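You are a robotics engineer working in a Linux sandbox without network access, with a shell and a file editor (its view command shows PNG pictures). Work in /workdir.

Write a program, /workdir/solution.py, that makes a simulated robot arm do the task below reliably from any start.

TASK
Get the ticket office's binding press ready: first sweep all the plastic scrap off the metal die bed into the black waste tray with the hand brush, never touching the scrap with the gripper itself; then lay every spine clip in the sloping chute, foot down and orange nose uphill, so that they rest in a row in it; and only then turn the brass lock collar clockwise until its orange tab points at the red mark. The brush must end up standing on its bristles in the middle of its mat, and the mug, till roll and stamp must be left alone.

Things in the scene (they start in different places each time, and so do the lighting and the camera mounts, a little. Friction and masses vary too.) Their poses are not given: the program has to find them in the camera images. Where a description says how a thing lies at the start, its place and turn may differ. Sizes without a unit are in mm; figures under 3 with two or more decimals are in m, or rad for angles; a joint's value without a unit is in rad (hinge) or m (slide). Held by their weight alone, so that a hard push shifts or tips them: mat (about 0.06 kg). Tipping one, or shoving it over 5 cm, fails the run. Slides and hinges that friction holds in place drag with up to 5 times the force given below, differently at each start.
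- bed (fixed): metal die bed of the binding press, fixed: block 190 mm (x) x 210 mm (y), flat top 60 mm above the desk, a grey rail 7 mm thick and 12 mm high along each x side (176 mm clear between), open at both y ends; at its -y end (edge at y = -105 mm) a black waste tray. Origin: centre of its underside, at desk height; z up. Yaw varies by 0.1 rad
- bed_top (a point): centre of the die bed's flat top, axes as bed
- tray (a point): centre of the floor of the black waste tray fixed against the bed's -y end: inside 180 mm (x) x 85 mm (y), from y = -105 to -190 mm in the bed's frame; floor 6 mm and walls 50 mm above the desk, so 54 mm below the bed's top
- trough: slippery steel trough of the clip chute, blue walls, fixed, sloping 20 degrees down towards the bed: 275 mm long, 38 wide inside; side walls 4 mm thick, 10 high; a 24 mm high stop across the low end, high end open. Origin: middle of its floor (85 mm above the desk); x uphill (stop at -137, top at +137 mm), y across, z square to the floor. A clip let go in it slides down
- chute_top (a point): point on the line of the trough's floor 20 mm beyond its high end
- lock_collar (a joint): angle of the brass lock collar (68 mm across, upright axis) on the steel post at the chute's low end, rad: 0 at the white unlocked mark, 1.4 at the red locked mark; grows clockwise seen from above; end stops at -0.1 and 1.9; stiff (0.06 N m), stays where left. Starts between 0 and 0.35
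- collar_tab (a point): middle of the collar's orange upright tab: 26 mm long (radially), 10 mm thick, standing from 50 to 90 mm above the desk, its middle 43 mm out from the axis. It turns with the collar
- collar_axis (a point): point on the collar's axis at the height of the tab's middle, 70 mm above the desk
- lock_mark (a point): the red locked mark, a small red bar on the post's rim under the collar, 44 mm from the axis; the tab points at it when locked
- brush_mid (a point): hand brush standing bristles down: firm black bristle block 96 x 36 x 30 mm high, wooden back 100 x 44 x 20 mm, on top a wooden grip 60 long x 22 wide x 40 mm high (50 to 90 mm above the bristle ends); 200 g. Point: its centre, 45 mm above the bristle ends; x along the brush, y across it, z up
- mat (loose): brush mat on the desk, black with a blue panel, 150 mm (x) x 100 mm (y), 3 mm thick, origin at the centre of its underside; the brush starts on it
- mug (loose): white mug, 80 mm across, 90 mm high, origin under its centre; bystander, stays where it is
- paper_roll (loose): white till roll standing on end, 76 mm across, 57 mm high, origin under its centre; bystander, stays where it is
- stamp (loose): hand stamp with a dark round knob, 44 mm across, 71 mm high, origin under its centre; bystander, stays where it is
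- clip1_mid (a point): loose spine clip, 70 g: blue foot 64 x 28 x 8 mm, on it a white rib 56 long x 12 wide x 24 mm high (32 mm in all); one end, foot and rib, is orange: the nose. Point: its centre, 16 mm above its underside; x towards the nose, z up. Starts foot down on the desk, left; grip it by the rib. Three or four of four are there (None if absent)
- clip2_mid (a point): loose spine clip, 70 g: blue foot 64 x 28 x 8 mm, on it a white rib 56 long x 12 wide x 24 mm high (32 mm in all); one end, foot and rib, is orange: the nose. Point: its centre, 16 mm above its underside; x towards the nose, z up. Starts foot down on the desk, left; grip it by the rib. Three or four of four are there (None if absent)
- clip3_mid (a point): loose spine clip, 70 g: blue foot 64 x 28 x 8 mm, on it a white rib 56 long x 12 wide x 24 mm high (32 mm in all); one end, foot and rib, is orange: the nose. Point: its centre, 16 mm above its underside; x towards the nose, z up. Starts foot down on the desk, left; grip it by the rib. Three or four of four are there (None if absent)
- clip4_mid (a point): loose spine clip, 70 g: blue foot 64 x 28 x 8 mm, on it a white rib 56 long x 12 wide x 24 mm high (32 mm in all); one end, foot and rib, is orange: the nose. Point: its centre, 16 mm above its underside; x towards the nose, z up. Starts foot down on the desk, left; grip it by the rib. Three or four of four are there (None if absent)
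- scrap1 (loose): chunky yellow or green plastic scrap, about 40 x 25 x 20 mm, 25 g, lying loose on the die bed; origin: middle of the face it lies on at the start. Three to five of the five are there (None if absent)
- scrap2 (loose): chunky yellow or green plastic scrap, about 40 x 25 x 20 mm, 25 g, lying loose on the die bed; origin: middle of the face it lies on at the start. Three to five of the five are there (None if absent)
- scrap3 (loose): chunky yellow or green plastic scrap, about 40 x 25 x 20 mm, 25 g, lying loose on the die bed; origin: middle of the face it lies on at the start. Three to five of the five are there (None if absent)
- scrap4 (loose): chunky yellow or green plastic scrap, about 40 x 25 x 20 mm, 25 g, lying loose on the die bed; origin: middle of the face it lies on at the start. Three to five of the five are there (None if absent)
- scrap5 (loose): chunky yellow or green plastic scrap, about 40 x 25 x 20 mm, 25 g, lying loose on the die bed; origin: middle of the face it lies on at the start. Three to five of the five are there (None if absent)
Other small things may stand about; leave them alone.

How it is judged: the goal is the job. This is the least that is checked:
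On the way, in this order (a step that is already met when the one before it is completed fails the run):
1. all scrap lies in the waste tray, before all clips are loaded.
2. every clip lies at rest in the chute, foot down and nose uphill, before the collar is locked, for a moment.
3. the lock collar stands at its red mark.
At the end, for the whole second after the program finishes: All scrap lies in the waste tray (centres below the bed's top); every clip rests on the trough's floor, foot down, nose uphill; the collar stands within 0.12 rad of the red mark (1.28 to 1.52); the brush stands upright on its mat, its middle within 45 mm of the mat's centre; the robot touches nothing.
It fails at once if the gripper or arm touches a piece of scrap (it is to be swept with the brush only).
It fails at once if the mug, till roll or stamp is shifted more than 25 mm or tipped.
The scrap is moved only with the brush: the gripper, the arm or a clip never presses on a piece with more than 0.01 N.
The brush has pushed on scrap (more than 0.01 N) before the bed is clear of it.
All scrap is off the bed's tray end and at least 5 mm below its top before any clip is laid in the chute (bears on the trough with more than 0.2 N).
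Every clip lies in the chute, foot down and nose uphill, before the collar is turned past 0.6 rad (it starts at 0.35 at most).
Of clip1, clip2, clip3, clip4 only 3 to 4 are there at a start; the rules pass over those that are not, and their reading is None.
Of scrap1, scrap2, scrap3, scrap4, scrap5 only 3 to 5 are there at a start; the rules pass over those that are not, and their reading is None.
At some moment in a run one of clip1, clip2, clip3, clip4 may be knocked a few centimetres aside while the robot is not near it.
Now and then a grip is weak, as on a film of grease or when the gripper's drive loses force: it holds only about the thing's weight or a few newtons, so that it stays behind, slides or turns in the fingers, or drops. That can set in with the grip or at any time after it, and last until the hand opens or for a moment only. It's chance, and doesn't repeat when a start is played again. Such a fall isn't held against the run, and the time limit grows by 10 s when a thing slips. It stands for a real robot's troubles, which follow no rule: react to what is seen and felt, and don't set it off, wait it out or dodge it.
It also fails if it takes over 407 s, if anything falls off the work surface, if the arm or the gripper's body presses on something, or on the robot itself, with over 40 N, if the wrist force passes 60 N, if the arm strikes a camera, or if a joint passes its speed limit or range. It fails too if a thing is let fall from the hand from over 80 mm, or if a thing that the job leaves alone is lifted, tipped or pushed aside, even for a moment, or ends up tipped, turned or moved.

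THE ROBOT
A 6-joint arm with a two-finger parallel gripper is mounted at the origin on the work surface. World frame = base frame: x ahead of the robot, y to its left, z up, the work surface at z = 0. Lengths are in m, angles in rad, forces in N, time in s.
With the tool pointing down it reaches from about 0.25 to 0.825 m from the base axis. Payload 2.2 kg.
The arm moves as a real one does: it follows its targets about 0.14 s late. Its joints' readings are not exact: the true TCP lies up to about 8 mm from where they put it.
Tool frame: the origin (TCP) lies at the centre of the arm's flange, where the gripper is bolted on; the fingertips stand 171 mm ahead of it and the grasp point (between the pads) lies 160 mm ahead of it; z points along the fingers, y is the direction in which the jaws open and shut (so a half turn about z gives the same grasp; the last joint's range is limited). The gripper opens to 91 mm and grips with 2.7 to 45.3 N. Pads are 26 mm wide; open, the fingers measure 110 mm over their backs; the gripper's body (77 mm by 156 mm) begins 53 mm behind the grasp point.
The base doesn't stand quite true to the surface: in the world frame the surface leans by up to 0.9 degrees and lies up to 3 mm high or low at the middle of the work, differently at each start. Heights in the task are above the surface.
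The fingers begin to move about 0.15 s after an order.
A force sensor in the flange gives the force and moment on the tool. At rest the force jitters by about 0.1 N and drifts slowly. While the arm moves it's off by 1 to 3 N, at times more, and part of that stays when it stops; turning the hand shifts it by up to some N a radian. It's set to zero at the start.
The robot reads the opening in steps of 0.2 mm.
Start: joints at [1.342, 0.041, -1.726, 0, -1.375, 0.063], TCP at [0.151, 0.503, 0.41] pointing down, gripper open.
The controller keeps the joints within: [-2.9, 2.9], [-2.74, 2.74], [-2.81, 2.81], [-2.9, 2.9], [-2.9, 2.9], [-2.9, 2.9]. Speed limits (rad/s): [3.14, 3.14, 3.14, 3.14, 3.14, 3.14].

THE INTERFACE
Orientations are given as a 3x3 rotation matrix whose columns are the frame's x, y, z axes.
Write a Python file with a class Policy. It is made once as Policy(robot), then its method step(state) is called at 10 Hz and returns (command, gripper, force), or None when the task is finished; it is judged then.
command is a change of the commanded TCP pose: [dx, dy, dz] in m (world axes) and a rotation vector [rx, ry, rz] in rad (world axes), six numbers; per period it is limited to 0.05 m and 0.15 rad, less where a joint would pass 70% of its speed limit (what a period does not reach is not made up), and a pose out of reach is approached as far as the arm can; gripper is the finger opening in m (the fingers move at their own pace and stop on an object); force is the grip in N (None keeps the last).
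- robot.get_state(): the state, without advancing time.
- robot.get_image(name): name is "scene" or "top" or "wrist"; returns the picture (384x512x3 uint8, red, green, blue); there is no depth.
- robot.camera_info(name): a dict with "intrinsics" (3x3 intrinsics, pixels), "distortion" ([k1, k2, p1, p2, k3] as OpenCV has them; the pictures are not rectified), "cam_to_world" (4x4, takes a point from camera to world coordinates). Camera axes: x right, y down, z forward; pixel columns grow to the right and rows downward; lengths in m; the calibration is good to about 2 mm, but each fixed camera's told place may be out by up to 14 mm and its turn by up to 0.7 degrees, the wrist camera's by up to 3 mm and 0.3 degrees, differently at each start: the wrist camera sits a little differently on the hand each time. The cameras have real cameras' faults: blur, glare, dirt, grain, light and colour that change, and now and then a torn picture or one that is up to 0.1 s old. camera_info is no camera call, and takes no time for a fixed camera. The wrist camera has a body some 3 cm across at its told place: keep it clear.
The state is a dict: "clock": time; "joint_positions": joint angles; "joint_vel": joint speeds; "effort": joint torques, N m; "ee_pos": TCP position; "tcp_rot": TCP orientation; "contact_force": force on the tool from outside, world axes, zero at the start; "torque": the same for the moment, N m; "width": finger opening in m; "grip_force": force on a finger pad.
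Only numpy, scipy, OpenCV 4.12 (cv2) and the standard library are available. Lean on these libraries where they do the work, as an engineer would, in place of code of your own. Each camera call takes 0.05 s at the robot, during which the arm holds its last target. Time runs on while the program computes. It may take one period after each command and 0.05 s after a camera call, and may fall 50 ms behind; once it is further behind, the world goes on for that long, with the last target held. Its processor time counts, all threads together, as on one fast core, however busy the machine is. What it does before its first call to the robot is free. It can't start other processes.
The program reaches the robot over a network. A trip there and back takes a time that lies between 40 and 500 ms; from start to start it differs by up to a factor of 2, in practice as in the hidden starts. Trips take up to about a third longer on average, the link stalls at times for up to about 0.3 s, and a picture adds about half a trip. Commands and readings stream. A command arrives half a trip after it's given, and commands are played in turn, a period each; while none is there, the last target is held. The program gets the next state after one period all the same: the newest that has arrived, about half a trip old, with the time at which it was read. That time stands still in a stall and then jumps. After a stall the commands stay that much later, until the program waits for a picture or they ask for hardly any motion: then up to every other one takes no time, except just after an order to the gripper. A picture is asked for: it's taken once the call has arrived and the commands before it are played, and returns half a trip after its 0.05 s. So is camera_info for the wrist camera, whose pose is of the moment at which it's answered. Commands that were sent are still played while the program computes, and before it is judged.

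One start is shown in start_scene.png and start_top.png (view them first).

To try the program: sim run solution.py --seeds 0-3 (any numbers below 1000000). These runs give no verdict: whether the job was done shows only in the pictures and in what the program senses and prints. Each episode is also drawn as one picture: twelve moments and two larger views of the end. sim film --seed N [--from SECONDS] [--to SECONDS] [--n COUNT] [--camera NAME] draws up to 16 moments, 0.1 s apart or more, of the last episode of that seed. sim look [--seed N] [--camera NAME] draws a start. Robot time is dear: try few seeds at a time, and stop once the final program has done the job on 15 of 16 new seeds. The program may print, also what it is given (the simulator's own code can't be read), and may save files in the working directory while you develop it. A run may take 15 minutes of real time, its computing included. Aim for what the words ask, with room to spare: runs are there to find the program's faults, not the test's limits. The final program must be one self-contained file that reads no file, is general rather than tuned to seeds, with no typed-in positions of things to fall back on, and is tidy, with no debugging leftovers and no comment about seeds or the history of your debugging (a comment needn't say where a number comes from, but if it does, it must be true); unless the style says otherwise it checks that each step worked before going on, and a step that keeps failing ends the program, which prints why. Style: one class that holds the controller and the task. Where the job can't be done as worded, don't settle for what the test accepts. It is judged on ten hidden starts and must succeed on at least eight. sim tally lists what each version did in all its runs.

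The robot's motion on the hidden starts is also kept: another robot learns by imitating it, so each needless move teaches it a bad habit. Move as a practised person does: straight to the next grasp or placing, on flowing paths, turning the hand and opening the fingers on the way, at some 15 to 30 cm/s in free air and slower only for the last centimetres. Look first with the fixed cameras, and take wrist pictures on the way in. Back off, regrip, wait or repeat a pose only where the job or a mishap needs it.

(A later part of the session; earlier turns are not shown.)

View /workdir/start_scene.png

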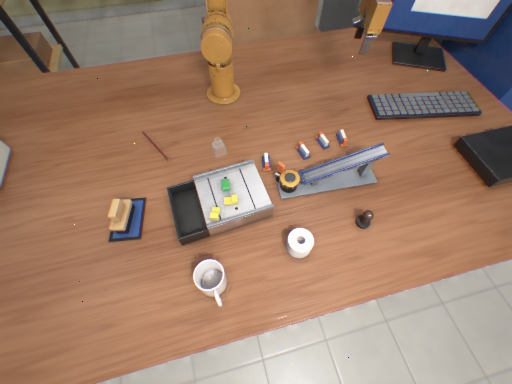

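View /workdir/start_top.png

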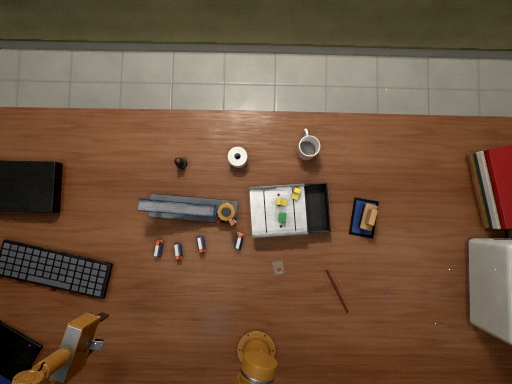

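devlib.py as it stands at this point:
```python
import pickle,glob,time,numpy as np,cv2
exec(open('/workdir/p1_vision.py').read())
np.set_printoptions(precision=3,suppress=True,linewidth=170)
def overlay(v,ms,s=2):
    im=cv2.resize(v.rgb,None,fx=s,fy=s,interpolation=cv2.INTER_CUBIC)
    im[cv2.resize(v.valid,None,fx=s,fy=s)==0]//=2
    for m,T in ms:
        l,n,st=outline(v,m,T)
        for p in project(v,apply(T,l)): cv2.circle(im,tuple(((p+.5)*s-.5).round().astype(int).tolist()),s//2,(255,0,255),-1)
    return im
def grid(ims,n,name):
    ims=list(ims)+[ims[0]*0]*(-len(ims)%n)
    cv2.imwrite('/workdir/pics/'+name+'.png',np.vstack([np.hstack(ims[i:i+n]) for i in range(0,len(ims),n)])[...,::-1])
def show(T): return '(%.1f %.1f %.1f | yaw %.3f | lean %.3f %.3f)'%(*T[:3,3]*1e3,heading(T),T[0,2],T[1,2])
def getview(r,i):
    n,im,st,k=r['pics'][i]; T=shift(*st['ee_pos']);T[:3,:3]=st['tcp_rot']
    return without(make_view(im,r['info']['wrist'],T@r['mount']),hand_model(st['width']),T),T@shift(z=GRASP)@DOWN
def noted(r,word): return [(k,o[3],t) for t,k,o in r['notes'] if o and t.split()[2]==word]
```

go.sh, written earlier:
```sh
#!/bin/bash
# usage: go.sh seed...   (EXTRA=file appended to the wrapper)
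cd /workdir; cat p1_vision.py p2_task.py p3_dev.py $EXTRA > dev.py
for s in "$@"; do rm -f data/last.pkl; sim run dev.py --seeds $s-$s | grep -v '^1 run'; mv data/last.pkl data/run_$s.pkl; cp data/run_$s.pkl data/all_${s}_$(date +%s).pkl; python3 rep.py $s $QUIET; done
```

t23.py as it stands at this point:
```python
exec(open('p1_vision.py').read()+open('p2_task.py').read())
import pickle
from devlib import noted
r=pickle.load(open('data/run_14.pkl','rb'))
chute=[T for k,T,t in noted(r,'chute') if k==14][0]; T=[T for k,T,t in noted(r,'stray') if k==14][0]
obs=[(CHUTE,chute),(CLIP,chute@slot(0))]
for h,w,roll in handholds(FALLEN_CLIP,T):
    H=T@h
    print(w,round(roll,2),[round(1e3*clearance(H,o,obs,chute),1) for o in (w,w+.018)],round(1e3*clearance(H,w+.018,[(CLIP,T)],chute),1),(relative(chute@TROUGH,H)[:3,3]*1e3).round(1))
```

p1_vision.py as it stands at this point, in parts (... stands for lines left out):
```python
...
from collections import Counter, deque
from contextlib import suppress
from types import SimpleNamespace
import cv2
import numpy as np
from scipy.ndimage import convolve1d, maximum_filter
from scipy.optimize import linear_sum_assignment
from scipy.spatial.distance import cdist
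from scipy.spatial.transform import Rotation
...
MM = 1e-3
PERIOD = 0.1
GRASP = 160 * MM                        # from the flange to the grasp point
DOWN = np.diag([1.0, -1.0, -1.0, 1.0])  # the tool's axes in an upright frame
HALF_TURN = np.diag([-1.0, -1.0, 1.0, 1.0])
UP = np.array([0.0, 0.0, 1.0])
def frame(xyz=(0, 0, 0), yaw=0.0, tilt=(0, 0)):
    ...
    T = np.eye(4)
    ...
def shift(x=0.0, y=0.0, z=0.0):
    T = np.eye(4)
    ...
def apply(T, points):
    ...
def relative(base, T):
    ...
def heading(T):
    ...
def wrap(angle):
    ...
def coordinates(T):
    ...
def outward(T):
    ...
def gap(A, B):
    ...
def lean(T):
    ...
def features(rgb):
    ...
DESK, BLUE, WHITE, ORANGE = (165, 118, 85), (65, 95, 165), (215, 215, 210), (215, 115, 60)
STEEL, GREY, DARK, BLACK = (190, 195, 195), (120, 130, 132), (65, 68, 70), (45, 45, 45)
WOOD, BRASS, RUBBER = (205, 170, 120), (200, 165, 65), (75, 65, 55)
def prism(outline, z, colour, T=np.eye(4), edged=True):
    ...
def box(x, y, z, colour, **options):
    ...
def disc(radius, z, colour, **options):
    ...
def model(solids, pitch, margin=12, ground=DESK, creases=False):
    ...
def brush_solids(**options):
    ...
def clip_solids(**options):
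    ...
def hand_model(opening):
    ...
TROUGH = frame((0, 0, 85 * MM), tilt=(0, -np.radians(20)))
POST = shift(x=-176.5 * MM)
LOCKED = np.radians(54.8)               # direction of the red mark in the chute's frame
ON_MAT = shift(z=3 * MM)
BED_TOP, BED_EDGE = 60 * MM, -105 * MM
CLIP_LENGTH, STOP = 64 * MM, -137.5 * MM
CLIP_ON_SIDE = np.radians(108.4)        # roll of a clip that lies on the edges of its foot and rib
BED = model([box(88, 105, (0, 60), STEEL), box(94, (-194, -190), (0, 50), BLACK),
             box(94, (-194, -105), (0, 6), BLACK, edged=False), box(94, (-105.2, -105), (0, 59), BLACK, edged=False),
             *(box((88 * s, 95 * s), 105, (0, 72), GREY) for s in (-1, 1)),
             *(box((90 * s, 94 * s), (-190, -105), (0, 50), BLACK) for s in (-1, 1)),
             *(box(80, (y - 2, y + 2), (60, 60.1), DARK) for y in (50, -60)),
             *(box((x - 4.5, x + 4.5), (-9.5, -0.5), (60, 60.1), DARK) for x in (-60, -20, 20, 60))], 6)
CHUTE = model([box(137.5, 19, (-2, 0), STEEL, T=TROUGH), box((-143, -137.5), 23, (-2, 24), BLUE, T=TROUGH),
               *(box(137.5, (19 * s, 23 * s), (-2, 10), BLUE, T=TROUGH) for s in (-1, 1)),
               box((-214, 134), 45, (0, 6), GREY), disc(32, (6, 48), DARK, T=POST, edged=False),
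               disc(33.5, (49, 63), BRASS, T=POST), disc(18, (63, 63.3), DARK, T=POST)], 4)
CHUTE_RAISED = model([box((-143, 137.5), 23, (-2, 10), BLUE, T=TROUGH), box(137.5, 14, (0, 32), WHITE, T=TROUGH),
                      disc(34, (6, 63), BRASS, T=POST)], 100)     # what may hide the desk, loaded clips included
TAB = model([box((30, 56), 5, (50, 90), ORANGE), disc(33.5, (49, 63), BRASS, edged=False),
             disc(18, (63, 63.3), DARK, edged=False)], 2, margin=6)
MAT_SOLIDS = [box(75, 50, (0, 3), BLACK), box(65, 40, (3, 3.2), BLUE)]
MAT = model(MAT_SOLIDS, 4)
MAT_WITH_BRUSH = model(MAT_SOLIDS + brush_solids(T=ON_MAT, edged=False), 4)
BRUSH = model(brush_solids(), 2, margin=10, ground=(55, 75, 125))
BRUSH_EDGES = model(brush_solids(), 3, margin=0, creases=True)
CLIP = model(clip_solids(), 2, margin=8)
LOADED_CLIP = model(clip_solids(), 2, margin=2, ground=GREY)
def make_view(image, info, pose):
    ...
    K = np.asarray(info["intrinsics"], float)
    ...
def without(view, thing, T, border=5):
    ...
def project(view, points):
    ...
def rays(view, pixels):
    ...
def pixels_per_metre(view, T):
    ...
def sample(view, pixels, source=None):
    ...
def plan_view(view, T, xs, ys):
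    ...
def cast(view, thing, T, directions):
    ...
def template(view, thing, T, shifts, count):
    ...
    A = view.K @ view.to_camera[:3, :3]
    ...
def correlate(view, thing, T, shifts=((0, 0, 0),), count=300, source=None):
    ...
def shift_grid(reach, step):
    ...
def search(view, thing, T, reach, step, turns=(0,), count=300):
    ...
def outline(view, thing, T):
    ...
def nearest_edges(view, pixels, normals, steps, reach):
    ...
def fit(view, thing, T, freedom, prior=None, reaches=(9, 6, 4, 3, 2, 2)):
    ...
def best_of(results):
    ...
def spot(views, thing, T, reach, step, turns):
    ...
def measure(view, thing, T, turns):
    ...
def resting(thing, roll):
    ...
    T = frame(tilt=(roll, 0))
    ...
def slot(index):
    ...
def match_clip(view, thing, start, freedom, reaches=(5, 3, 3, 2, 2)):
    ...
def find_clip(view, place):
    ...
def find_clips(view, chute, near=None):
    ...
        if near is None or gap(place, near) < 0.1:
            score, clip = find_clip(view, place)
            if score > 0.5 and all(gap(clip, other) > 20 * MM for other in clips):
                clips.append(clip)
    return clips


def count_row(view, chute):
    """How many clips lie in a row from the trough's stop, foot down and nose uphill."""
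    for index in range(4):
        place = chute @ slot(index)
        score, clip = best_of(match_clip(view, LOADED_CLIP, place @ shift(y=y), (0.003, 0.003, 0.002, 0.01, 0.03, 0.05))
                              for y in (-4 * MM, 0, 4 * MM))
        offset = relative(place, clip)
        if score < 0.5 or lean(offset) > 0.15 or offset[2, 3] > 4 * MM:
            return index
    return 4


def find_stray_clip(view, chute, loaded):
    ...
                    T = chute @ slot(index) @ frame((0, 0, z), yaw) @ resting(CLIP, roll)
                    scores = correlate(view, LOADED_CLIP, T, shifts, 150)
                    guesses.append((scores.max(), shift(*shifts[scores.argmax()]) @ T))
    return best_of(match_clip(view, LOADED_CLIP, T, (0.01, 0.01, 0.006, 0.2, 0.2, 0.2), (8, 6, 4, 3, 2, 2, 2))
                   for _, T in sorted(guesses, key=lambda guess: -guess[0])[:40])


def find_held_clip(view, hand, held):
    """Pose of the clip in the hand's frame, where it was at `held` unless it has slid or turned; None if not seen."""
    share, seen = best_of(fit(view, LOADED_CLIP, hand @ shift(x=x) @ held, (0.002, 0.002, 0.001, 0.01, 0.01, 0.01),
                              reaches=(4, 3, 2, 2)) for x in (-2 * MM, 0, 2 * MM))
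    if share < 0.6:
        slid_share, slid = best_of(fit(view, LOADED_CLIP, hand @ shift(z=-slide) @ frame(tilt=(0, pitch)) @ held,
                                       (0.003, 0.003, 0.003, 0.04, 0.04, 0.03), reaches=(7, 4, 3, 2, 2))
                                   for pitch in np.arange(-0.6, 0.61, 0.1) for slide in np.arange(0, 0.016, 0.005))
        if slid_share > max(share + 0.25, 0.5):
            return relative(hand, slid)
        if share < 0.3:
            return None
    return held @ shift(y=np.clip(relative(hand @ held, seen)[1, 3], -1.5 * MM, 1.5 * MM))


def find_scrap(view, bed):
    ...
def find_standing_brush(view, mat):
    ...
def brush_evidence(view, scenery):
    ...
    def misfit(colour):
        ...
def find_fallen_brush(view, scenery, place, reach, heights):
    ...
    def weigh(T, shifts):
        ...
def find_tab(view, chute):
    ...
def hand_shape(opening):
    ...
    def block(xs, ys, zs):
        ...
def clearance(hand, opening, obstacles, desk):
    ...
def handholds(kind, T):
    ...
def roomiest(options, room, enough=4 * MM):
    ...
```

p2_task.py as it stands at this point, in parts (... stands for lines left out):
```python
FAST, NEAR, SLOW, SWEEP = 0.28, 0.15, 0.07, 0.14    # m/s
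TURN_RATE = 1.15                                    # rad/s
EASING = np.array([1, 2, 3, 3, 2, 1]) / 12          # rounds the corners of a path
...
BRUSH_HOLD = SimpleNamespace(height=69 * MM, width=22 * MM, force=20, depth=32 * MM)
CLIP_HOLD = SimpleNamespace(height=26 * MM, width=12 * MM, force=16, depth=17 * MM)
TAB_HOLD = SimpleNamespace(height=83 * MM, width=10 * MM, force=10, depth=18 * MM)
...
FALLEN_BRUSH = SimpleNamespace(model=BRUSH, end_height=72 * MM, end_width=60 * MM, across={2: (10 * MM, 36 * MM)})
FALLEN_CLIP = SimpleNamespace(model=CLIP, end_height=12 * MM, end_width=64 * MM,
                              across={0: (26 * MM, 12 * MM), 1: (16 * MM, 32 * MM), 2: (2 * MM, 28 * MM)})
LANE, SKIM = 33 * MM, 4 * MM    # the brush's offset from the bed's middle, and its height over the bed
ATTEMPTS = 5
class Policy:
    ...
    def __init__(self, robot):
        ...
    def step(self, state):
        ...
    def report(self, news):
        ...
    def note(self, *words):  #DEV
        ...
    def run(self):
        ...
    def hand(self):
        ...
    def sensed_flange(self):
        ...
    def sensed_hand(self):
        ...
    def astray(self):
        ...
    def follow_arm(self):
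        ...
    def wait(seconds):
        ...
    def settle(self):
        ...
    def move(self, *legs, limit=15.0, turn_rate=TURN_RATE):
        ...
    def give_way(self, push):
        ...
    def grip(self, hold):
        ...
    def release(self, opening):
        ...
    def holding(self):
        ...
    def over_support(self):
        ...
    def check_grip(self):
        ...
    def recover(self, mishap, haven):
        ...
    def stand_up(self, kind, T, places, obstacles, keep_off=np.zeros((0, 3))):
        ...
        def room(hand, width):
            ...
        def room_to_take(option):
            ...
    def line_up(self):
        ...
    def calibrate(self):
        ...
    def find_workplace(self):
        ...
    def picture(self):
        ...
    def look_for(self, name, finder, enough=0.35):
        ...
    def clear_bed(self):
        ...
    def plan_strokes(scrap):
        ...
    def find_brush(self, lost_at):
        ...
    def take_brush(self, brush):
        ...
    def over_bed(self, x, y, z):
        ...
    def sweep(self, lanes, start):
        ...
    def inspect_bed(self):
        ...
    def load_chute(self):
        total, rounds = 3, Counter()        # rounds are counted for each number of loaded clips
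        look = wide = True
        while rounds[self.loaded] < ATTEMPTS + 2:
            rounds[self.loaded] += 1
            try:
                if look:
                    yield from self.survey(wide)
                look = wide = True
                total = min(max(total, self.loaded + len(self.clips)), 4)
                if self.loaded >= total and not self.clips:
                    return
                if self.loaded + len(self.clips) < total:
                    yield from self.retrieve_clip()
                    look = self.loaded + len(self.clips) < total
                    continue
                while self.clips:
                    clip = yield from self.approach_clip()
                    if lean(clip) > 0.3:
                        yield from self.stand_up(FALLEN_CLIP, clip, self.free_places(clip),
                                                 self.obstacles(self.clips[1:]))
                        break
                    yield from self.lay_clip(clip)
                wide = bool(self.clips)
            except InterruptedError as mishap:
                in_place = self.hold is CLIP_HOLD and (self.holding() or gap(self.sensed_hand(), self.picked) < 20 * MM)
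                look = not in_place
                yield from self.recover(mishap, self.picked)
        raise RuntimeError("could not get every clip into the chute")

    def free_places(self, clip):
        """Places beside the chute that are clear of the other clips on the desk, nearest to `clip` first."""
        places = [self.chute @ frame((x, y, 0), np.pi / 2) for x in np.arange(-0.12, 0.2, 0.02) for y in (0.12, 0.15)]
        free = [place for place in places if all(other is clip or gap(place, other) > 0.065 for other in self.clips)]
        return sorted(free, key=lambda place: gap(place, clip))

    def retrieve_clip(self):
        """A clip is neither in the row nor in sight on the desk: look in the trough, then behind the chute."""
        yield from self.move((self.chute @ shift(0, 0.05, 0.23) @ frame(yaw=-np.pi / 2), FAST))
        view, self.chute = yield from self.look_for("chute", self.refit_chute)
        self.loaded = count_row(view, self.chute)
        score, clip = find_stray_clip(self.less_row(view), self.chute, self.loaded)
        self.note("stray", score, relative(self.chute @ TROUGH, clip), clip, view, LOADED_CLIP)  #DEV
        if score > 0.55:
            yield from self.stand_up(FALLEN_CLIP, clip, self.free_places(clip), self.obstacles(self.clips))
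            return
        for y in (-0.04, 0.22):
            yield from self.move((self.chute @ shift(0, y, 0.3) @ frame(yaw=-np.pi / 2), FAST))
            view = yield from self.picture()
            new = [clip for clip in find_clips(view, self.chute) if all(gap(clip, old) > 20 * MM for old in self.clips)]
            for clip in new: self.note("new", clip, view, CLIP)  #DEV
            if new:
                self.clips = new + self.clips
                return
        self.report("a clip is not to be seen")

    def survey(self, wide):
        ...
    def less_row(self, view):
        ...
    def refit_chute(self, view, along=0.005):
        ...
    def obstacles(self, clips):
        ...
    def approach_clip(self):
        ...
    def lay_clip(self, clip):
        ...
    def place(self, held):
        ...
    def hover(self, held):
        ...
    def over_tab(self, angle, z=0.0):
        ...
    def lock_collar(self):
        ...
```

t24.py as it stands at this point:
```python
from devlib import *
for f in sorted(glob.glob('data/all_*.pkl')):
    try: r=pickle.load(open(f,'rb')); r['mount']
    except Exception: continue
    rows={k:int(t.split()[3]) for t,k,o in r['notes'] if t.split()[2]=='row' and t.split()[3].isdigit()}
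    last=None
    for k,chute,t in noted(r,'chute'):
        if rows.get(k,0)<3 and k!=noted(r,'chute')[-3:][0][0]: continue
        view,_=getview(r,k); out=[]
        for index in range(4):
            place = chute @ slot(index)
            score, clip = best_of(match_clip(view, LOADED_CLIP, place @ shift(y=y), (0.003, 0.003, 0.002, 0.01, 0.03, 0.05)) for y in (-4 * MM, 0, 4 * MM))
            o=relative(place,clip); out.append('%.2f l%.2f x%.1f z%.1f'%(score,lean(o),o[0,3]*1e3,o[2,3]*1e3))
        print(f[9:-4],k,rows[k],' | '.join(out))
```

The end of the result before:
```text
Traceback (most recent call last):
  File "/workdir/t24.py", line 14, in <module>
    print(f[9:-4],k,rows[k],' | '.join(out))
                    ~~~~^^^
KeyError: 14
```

```bash
cd /workdir; sed -i "s/k,rows\[k\],/k,rows.get(k),/" t24.py; python3 t24.py
```

```text
0_1799215680 14 None 0.00 l0.00 x0.0 z0.0 | 0.00 l0.00 x0.0 z-0.0 | 0.46 l0.01 x0.1 z0.4 | 0.29 l0.02 x-0.2 z0.5
100_1799218313 13 3 0.66 l0.02 x0.9 z0.9 | 0.69 l0.01 x1.0 z1.0 | 0.72 l0.01 x1.1 z0.2 | 0.13 l0.01 x0.8 z-0.0
11_1799218472 14 2 0.65 l0.03 x1.0 z0.1 | 0.72 l0.04 x1.2 z0.4 | 0.26 l0.01 x2.8 z-0.9 | 0.23 l0.00 x0.1 z0.1
11_1799218472 19 3 0.60 l0.00 x1.0 z-0.1 | 0.65 l0.01 x1.4 z0.2 | 0.72 l0.03 x1.3 z-0.1 | 0.11 l0.00 x1.3 z-0.2
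14_1799219032 45 1 0.57 l0.00 x0.6 z-0.5 | 0.41 l0.01 x-0.8 z0.4 | 0.12 l0.02 x-0.8 z0.4 | 0.16 l0.03 x-0.5 z0.2
14_1799219289 6 1 0.79 l0.03 x-0.3 z-0.1 | 0.07 l0.01 x0.7 z-0.3 | 0.18 l0.01 x0.2 z-0.0 | 0.04 l0.00 x-0.2 z0.1
14_1799219686 26 2 0.68 l0.02 x0.7 z0.1 | 0.77 l0.01 x0.4 z-0.4 | 0.13 l0.02 x2.1 z-0.8 | 0.12 l0.03 x0.5 z-0.1
14_1799219686 34 4 0.60 l0.01 x0.8 z0.1 | 0.64 l0.01 x1.5 z0.8 | 0.75 l0.00 x0.9 z0.4 | 0.80 l0.02 x0.7 z1.4
1_1799215905 14 None 0.00 l0.00 x0.0 z0.0 | 0.00 l0.00 x0.0 z0.0 | 0.51 l0.02 x0.6 z1.1 | 0.53 l0.00 x-0.7 z0.9
2_1799215969 14 None 0.62 l0.02 x0.1 z0.6 | 0.74 l0.01 x0.5 z1.1 | 0.89 l0.02 x-0.1 z0.2 | 0.92 l0.01 x0.4 z1.3
3_1799216032 12 None 0.59 l0.02 x-0.2 z-0.2 | 0.77 l0.04 x0.7 z2.0 | 0.06 l0.00 x1.8 z-0.4 | 0.12 l0.02 x0.9 z-0.2
4_1799216098 14 None 0.60 l0.01 x0.9 z0.7 | 0.77 l0.01 x1.0 z1.2 | 0.85 l0.00 x1.2 z1.1 | 0.08 l0.00 x1.0 z-0.1
5_1799217278 15 3 0.62 l0.01 x0.0 z0.5 | 0.71 l0.00 x0.1 z0.6 | 0.79 l0.00 x-0.1 z0.9 | 0.15 l0.04 x0.2 z0.1
6_1799217389 16 4 0.64 l0.03 x0.7 z1.0 | 0.72 l0.04 x1.0 z1.2 | 0.76 l0.02 x0.5 z0.7 | 0.70 l0.01 x0.2 z0.7
```

```bash
cd /workdir; cat > stopstray.txt <<'E'
    def stand_up(s,*a):
        raise RuntimeError('test over'); yield
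E
EXTRA=stopstray.txt ./go.sh 214 | tail -12;  python3 t24.py | grep ^214
```

```text
   54.6 #12 trough 0.785 (-0.5 2.0 -0.8|-0.002|0.000 0.002) (590.3 271.5 8.9|1.464|-0.015 -0.008)
   54.6 #12 change -1.549 [-1.748  0.025 -0.949]
   59.3 #13 near (424.1 411.0 8.4|0.063|-0.010 0.013)
   59.3 #13 plan 15.063 0.044 0.000
   61.5 #13 grip 12.000 15.898
   64.8 #14 held (0.0 0.6 -26.0|-0.000|-0.000 0.000) (595.3 366.9 152.0|1.468|-0.051 -0.349)
   64.8 #14 trough 0.673 (1.4 0.1 1.4|0.000|0.001 -0.001) (590.2 272.2 10.8|1.464|-0.014 -0.007)
   64.8 #14 change 0.899 [0.553 0.824 1.783]
   69.4 #15 chute 0.687 (591.0 271.5 9.1|1.466|-0.016 -0.008)
   69.4 #15 row 0 tab 0.007
   71.5 #16 chute 0.635 (591.4 272.2 8.9|1.465|-0.017 -0.009)
   71.5 #16 stray 0.782 (87.6 -4.7 4.4|-0.033|-0.010 0.030) (602.6 350.9 129.0|1.435|-0.083 -0.355)
214_1799220759 6 0 0.02 l0.00 x-1.2 z0.7 | 0.00 l0.00 x0.2 z-0.0 | 0.02 l0.00 x0.2 z-0.0 | 0.06 l0.01 x0.1 z0.1
```

```bash
cd /workdir; cat > t25.py <<'E'
from devlib import *
r=pickle.load(open('data/run_214.pkl','rb')); ims=[]
for k,chute,t in noted(r,'chute')[-2:]:
    view,_=getview(r,k); ms=[]
    for index in range(4):
        place = chute @ slot(index)
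        score, clip = best_of(match_clip(view, LOADED_CLIP, place @ shift(y=y), (0.003, 0.003, 0.002, 0.01, 0.03, 0.05)) for y in (-4 * MM, 0, 4 * MM))
        o=relative(place,clip); print(k,index,'%.2f corr %.2f l%.2f'%(score,correlate(view,LOADED_CLIP,clip)[0],lean(o)),o[:3,3]*1e3); ms.append((LOADED_CLIP,clip))
    ims+= [overlay(view,[],3)[120:480],overlay(view,ms,3)[120:480]]
grid(ims,1,'t')
E
python3 t25.py
```

View /workdir/pics/t.png

```text
15 0 0.34 corr 0.33 l0.01 [ 0.561  1.122 -0.233]
15 1 0.38 corr 0.41 l0.01 [ 0.052 -1.845 -0.083]
15 2 0.70 corr 0.69 l0.01 [ 0.021  2.262 -0.347]
15 3 0.64 corr 0.67 l0.01 [ 0.535 -4.427  1.8  ]
16 0 0.52 corr 0.31 l0.00 [ 0.374  1.514 -0.329]
16 1 0.48 corr 0.42 l0.01 [-0.41  -1.636 -0.126]
16 2 0.67 corr 0.60 l0.01 [-0.69   2.416 -0.307]
16 3 0.77 corr 0.75 l0.03 [ 0.836 -4.119  0.364]
```

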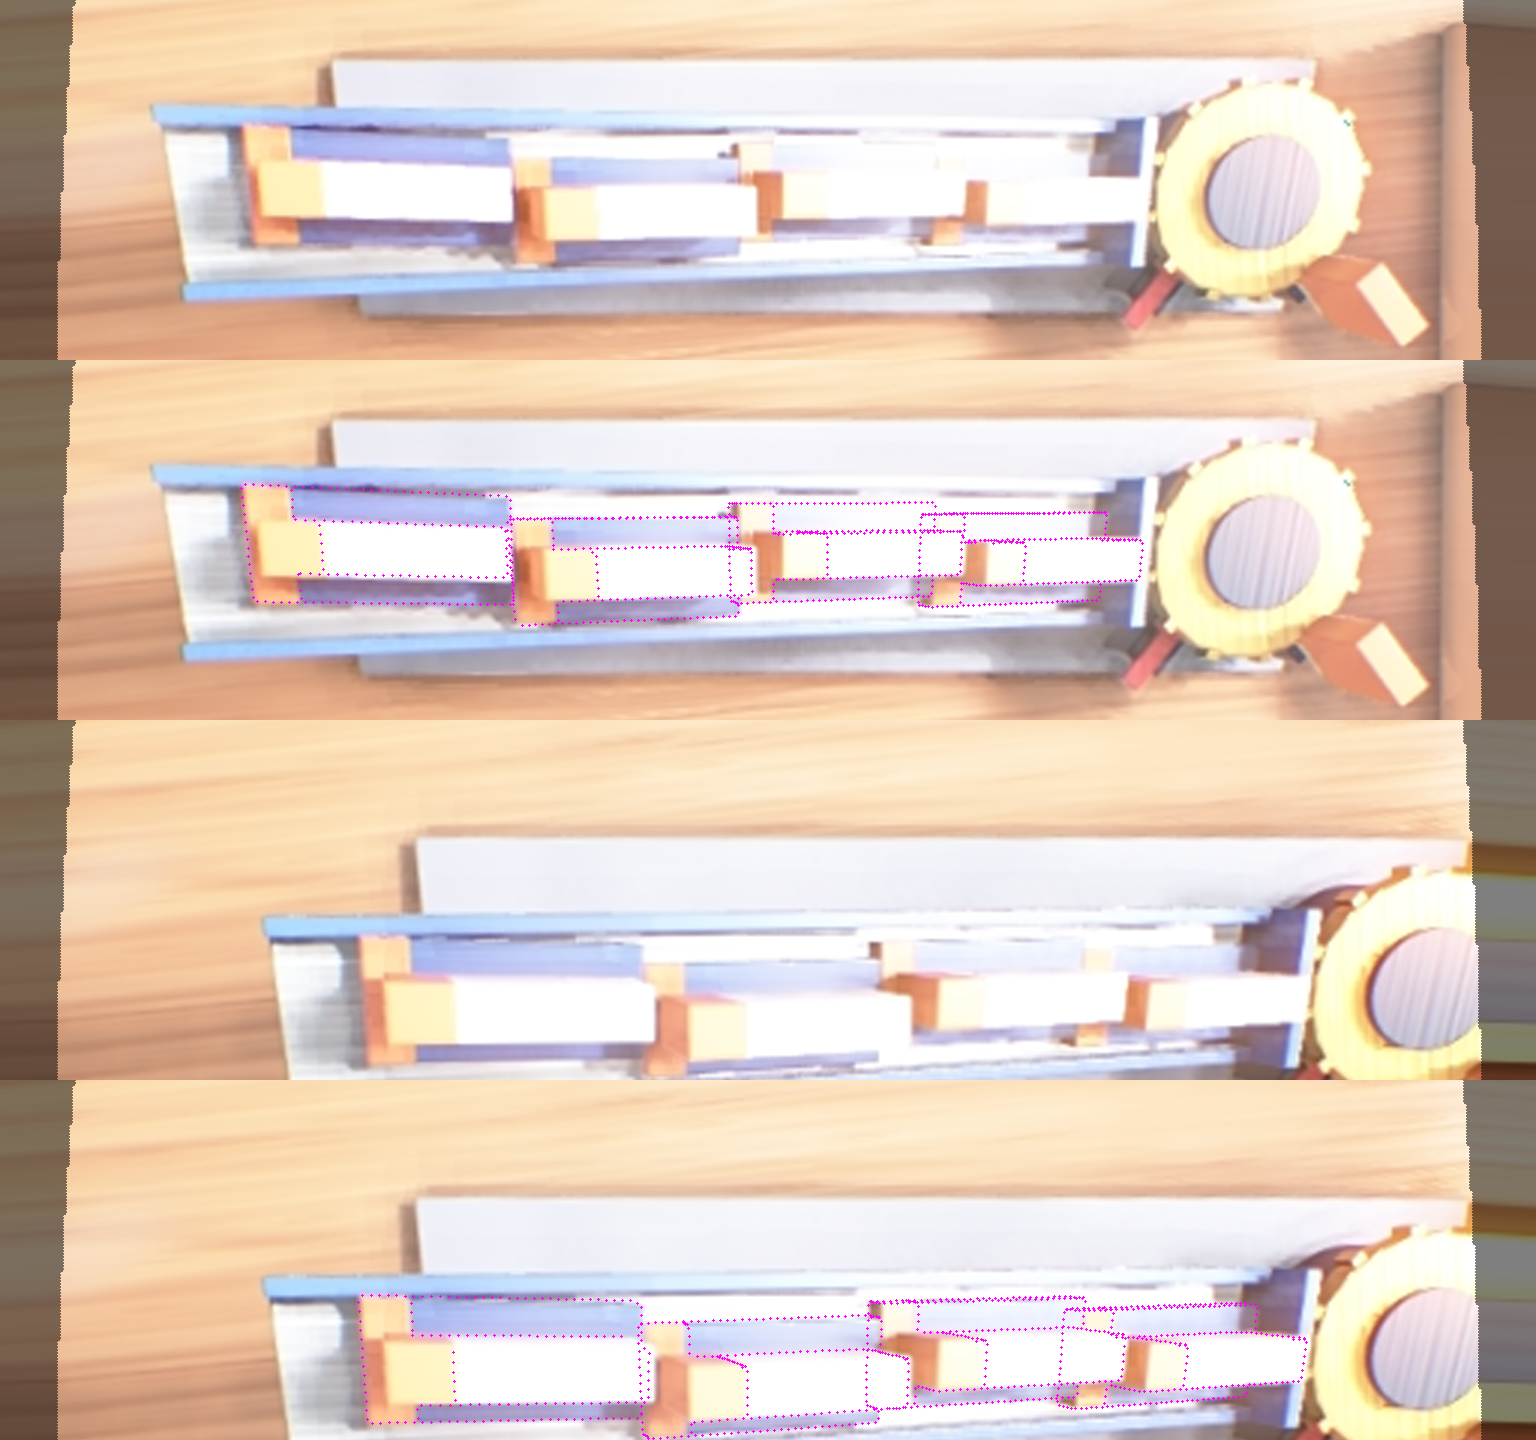

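```bash
cd /workdir; python3 - <<'E'
s=open('p1_vision.py').read()
old=s[s.index("def count_row("):s.index("def find_held_clip(")]
new='''def nose_contrast(view, T):
    """How much more orange the picture is where a clip at T has its nose than where it has its white rib."""
    hit, pixels, _ = template(view, LOADED_CLIP, T, np.zeros((1, 3)), 300)
    blueness = sample(view, pixels)[0][0, :, 1]
    return blueness[hit == 2].mean() - blueness[(hit == 1) | (hit == 3)].mean()


def lies_well(chute, clip):
    """Whether a clip lies on the trough's floor, foot down and nose uphill."""
    offset = relative(chute @ TROUGH, clip)
    return lean(offset) < 0.25 and offset[0, 0] > 0.9 and offset[2, 3] < 6 * MM


def count_row(view, chute):
    """How many clips lie in a row from the trough's stop, foot down and nose uphill."""
    for index in range(4):
        score, clip = best_of(match_clip(view, LOADED_CLIP, chute @ slot(index) @ shift(y=y),
                                         (0.003, 0.003, 0.002, 0.01, 0.03, 0.05)) for y in (-4 * MM, 0, 4 * MM))
        if score < 0.5:
            if nose_contrast(view, clip) < NOSE_SHOWS:
                return index
            # Either the clip has fallen over, or glare has washed out all but its nose.
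            other_score, other = find_stray_clip(view, chute, [index], 12 * MM)
            if other_score > max(score + 0.15, 0.55):
                clip = other
        if not lies_well(chute, clip):
            return index
    return 4


def find_stray_clip(view, chute, slots, reach):
    """Score and pose of a clip that lies anyhow in or on the trough, within `reach` of one of the given slots."""
    across = [(0, y, 0) @ chute[:3, :3].T for y in np.arange(-20, 21, 4) * MM]
    shifts = [(chute @ TROUGH)[:3, 0] * x + y for x in np.arange(-reach, reach + MM, 4 * MM) for y in across]
    guesses = []
    for index in slots:
        for z in (0, 10 * MM, 32 * MM):
            for roll in (0, 0.45, -0.45, 1.7, -1.7, np.pi):
                for yaw in np.arange(12) * np.pi / 6 if z else (0, np.pi):
                    T = chute @ slot(index) @ frame((0, 0, z), yaw) @ resting(CLIP, roll)
                    scores = correlate(view, LOADED_CLIP, T, shifts, 150)
                    guesses.append((scores.max(), shift(*shifts[scores.argmax()]) @ T))
    return best_of(match_clip(view, LOADED_CLIP, T, (0.01, 0.01, 0.006, 0.2, 0.2, 0.2), (8, 6, 4, 3, 2, 2, 2))
                   for _, T in sorted(guesses, key=lambda guess: -guess[0])[:40])


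'''
s=s.replace(old,new)
s=s.replace("""foot and rib

BED =""","""foot and rib
NOSE_SHOWS = 0.1                        # least contrast between a clip's orange nose and its white rib

BED =""")
open('p1_vision.py','w').write(s)
s=open('p2_task.py').read()
old=s[s.index("        score, clip = find_stray_clip(self.less_row"):s.index("        for y in (-0.04, 0.22):")]
new='''        if self.loaded + len(self.clips) >= total:
            return
        score, clip = find_stray_clip(self.less_row(view), self.chute, range(self.loaded, 4), 40 * MM)
        self.note("stray", score, relative(self.chute @ TROUGH, clip), clip, view, LOADED_CLIP)  #DEV
        if score > 0.55:
            # Whatever lies in the trough has slid down, so the slots below it are taken to be full.
            row = [T for T in (self.chute @ slot(index) for index in range(self.loaded, 4))
                   if relative(T, clip)[0, 3] > 45 * MM
                   or relative(T, clip)[0, 3] < -45 * MM and nose_contrast(view, T) > NOSE_SHOWS]
            yield from self.stand_up(FALLEN_CLIP, clip, self.free_places(clip), self.obstacles(self.clips + row))
            return
'''
s=s.replace(old,new).replace("def retrieve_clip(self):","def retrieve_clip(self, total):").replace("self.retrieve_clip()","self.retrieve_clip(total)")
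open('p2_task.py','w').write(s)
E
cat > t26.py <<'E'
from devlib import *
for f in sorted(glob.glob('data/all_*.pkl')):
    try: r=pickle.load(open(f,'rb')); r['mount']
    except Exception: continue
    rows={k:t.split()[3] for t,k,o in r['notes'] if t.split()[2] in('row','stray')}
    ch=[c for c in noted(r,'chute') if c[0] in rows]
    if len(ch)>20: ch=ch[:7]
    for k,chute,t in ch:
        view,_=getview(r,k); out=[]
        for index in range(4):
            place = chute @ slot(index)
            score, clip = best_of(match_clip(view, LOADED_CLIP, place @ shift(y=y), (0.003, 0.003, 0.002, 0.01, 0.03, 0.05)) for y in (-4 * MM, 0, 4 * MM))
            n=nose_contrast(view,clip); x=''
            if score<.5 and n>.1:
                a,o=find_stray_clip(view,chute,[index],.012); x=' [%.2f %s]'%(a,lies_well(chute,o))
            out.append('%.2f n%5.2f%s'%(score,n,x))
        t0=time.process_time(); c=count_row(view,chute)
        print(f[9:-4],k,'was',rows.get(k),'now',c,'%.1fs'%(time.process_time()-t0),' | '.join(out))
E
python3 t26.py
```

```text
0_1799215680 14 was 0.228 now 0 0.0s 0.00 n 0.00 | 0.00 n 0.00 | 0.46 n-0.17 | 0.29 n 0.16 [0.66 False]
100_1799218313 6 was 0 now 0 0.5s 0.25 n 0.28 [0.56 False] | 0.24 n-0.00 | 0.21 n-0.02 | 0.19 n-0.00
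100_1799218313 13 was 3 now 3 0.1s 0.66 n 0.34 | 0.69 n 0.41 | 0.72 n 0.54 | 0.13 n-0.02
11_1799218472 3 was 0 now 1 0.6s 0.30 n 0.20 [0.54 False] | 0.37 n 0.00 | 0.32 n-0.03 | 0.28 n-0.08
11_1799218472 5 was 0 now 1 0.6s 0.28 n 0.23 [0.49 False] | 0.31 n 0.02 | 0.35 n-0.01 | 0.24 n-0.04
11_1799218472 9 was 1 now 1 0.0s 0.71 n 0.51 | 0.32 n-0.14 | 0.37 n-0.03 | 0.29 n-0.07
11_1799218472 14 was 2 now 2 0.1s 0.65 n 0.30 | 0.72 n 0.51 | 0.26 n-0.11 | 0.23 n-0.08
11_1799218472 16 was 2 now 2 0.1s 0.63 n 0.29 | 0.75 n 0.50 | 0.29 n-0.13 | 0.26 n-0.05
11_1799218472 19 was 3 now 3 0.1s 0.60 n 0.26 | 0.65 n 0.34 | 0.72 n 0.47 | 0.11 n-0.05
14_1799219032 3 was 0 now 1 0.5s 0.15 n 0.18 [0.52 False] | 0.09 n 0.01 | 0.12 n 0.00 | 0.09 n-0.01
14_1799219032 6 was 0 now 1 0.6s 0.08 n 0.17 [0.54 False] | 0.29 n 0.01 | 0.19 n-0.03 | 0.04 n-0.01
14_1799219032 8 was 0 now 1 0.6s 0.09 n 0.17 [0.54 False] | 0.29 n-0.01 | 0.06 n-0.00 | 0.10 n-0.01
14_1799219032 13 was 1 now 1 0.7s 0.56 n 0.18 | 0.47 n 0.33 [0.77 False] | 0.15 n-0.08 | 0.09 n-0.01
14_1799219032 14 was 0.783 now 1 0.6s 0.61 n 0.21 | 0.25 n 0.27 [0.73 False] | 0.13 n-0.08 | 0.12 n-0.02
14_1799219032 15 was 1 now 1 0.7s 0.58 n 0.20 | 0.44 n 0.30 [0.77 False] | 0.13 n-0.05 | 0.16 n-0.01
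14_1799219032 16 was 0.765 now 1 0.6s 0.60 n 0.21 | 0.26 n 0.27 [0.74 False] | 0.12 n-0.07 | 0.12 n-0.02
14_1799219289 3 was 0 now 1 0.6s 0.16 n 0.19 [0.54 False] | 0.11 n 0.01 | 0.12 n 0.00 | 0.09 n-0.01
14_1799219289 6 was 1 now 1 0.1s 0.79 n 0.49 | 0.07 n-0.19 | 0.18 n-0.02 | 0.04 n-0.01
14_1799219289 9 was 1 now 1 0.6s 0.56 n 0.11 | 0.33 n 0.22 [0.79 False] | 0.13 n 0.01 | 0.15 n-0.02
14_1799219289 10 was 0.872 now 0 0.0s 0.50 n 0.07 | 0.17 n 0.28 [0.87 False] | 0.11 n 0.00 | 0.12 n-0.02
14_1799219686 3 was 0 now 1 0.6s 0.14 n 0.19 [0.53 False] | 0.09 n 0.01 | 0.12 n 0.00 | 0.09 n-0.01
14_1799219686 6 was 1 now 1 0.1s 0.76 n 0.49 | 0.06 n-0.19 | 0.18 n-0.03 | 0.04 n-0.01
14_1799219686 9 was 1 now 1 0.6s 0.62 n 0.19 | 0.37 n 0.19 [0.77 False] | 0.16 n-0.00 | 0.10 n-0.01
14_1799219686 10 was 0.841 now 1 0.6s 0.58 n 0.21 | 0.28 n 0.14 [0.79 False] | 0.14 n-0.01 | 0.12 n-0.02
14_1799219686 11 was 1 now 1 0.6s 0.60 n 0.19 | 0.37 n 0.19 [0.77 False] | 0.17 n 0.00 | 0.15 n-0.01
14_1799219686 12 was 0.772 now 1 0.0s 0.56 n 0.15 | 0.30 n 0.09 | 0.12 n-0.03 | 0.12 n-0.02
14_1799219686 13 was 1 now 1 0.6s 0.62 n 0.19 | 0.35 n 0.18 [0.77 False] | 0.19 n 0.00 | 0.10 n-0.01
14_1799219686 14 was 0.798 now 1 0.0s 0.58 n 0.15 | 0.29 n 0.10 | 0.12 n-0.02 | 0.12 n-0.02
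14_1799219686 15 was 1 now 1 0.1s 0.79 n 0.49 | 0.06 n-0.19 | 0.17 n 0.00 | 0.16 n-0.01
14_1799219686 19 was 2 now 2 0.1s 0.67 n 0.24 | 0.78 n 0.40 | 0.13 n-0.08 | 0.08 n-0.01
14_1799219686 22 was 2 now 2 0.6s 0.66 n 0.22 | 0.64 n 0.14 | 0.39 n 0.20 [0.76 False] | 0.06 n-0.00
14_1799219686 23 was 0.797 now 2 0.7s 0.61 n 0.25 | 0.62 n 0.19 | 0.23 n 0.19 [0.78 False] | 0.10 n-0.03
14_1799219686 24 was 2 now 2 0.1s 0.68 n 0.21 | 0.68 n 0.12 | 0.23 n-0.02 | 0.07 n-0.00
14_1799219686 25 was 0.785 now 2 0.6s 0.60 n 0.25 | 0.66 n 0.11 | 0.23 n 0.17 [0.85 False] | 0.13 n-0.01
14_1799219686 26 was 2 now 2 0.1s 0.68 n 0.24 | 0.77 n 0.38 | 0.13 n-0.06 | 0.12 n-0.01
14_1799219686 28 was 2 now 2 0.1s 0.64 n 0.23 | 0.76 n 0.38 | 0.13 n-0.07 | 0.16 n-0.01
14_1799219686 34 was 4 now 4 0.1s 0.60 n 0.17 | 0.64 n 0.27 | 0.75 n 0.43 | 0.80 n 0.47
1_1799215905 14 was 0.196 now 0 0.0s 0.00 n-0.00 | 0.00 n-0.00 | 0.51 n-0.35 | 0.53 n 0.52
214_1799220759 6 was 0 now 0 0.0s 0.02 n 0.04 | 0.00 n 0.00 | 0.02 n 0.01 | 0.06 n-0.01
214_1799220759 15 was 0 now 4 1.3s 0.34 n 0.13 [0.44 False] | 0.38 n 0.18 [0.47 False] | 0.70 n 0.35 | 0.64 n 0.37
214_1799220759 16 was 0.782 now 4 0.7s 0.52 n 0.12 | 0.48 n 0.16 [0.41 False] | 0.67 n 0.24 | 0.77 n 0.33
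2_1799215969 14 was 0.932 now 4 0.1s 0.62 n 0.41 | 0.74 n 0.37 | 0.89 n 0.46 | 0.92 n 0.42
3_1799216032 12 was 0.035 now 2 0.1s 0.59 n 0.35 | 0.77 n 0.66 | 0.06 n-0.07 | 0.12 n 0.00
4_1799216098 14 was 0.054 now 3 0.1s 0.60 n 0.26 | 0.77 n 0.40 | 0.85 n 0.57 | 0.08 n-0.00
5_1799217278 7 was 0 now 0 0.6s 0.25 n 0.33 [0.56 False] | 0.09 n-0.02 | 0.08 n-0.00 | 0.07 n-0.02
5_1799217278 15 was 3 now 3 0.1s 0.62 n 0.36 | 0.71 n 0.42 | 0.79 n 0.62 | 0.15 n-0.01
6_1799217389 6 was 0 now 0 0.5s 0.24 n 0.19 [0.57 False] | 0.22 n-0.01 | 0.20 n 0.01 | 0.17 n-0.03
6_1799217389 16 was 4 now 4 0.1s 0.64 n 0.30 | 0.72 n 0.36 | 0.76 n 0.40 | 0.70 n 0.41
```

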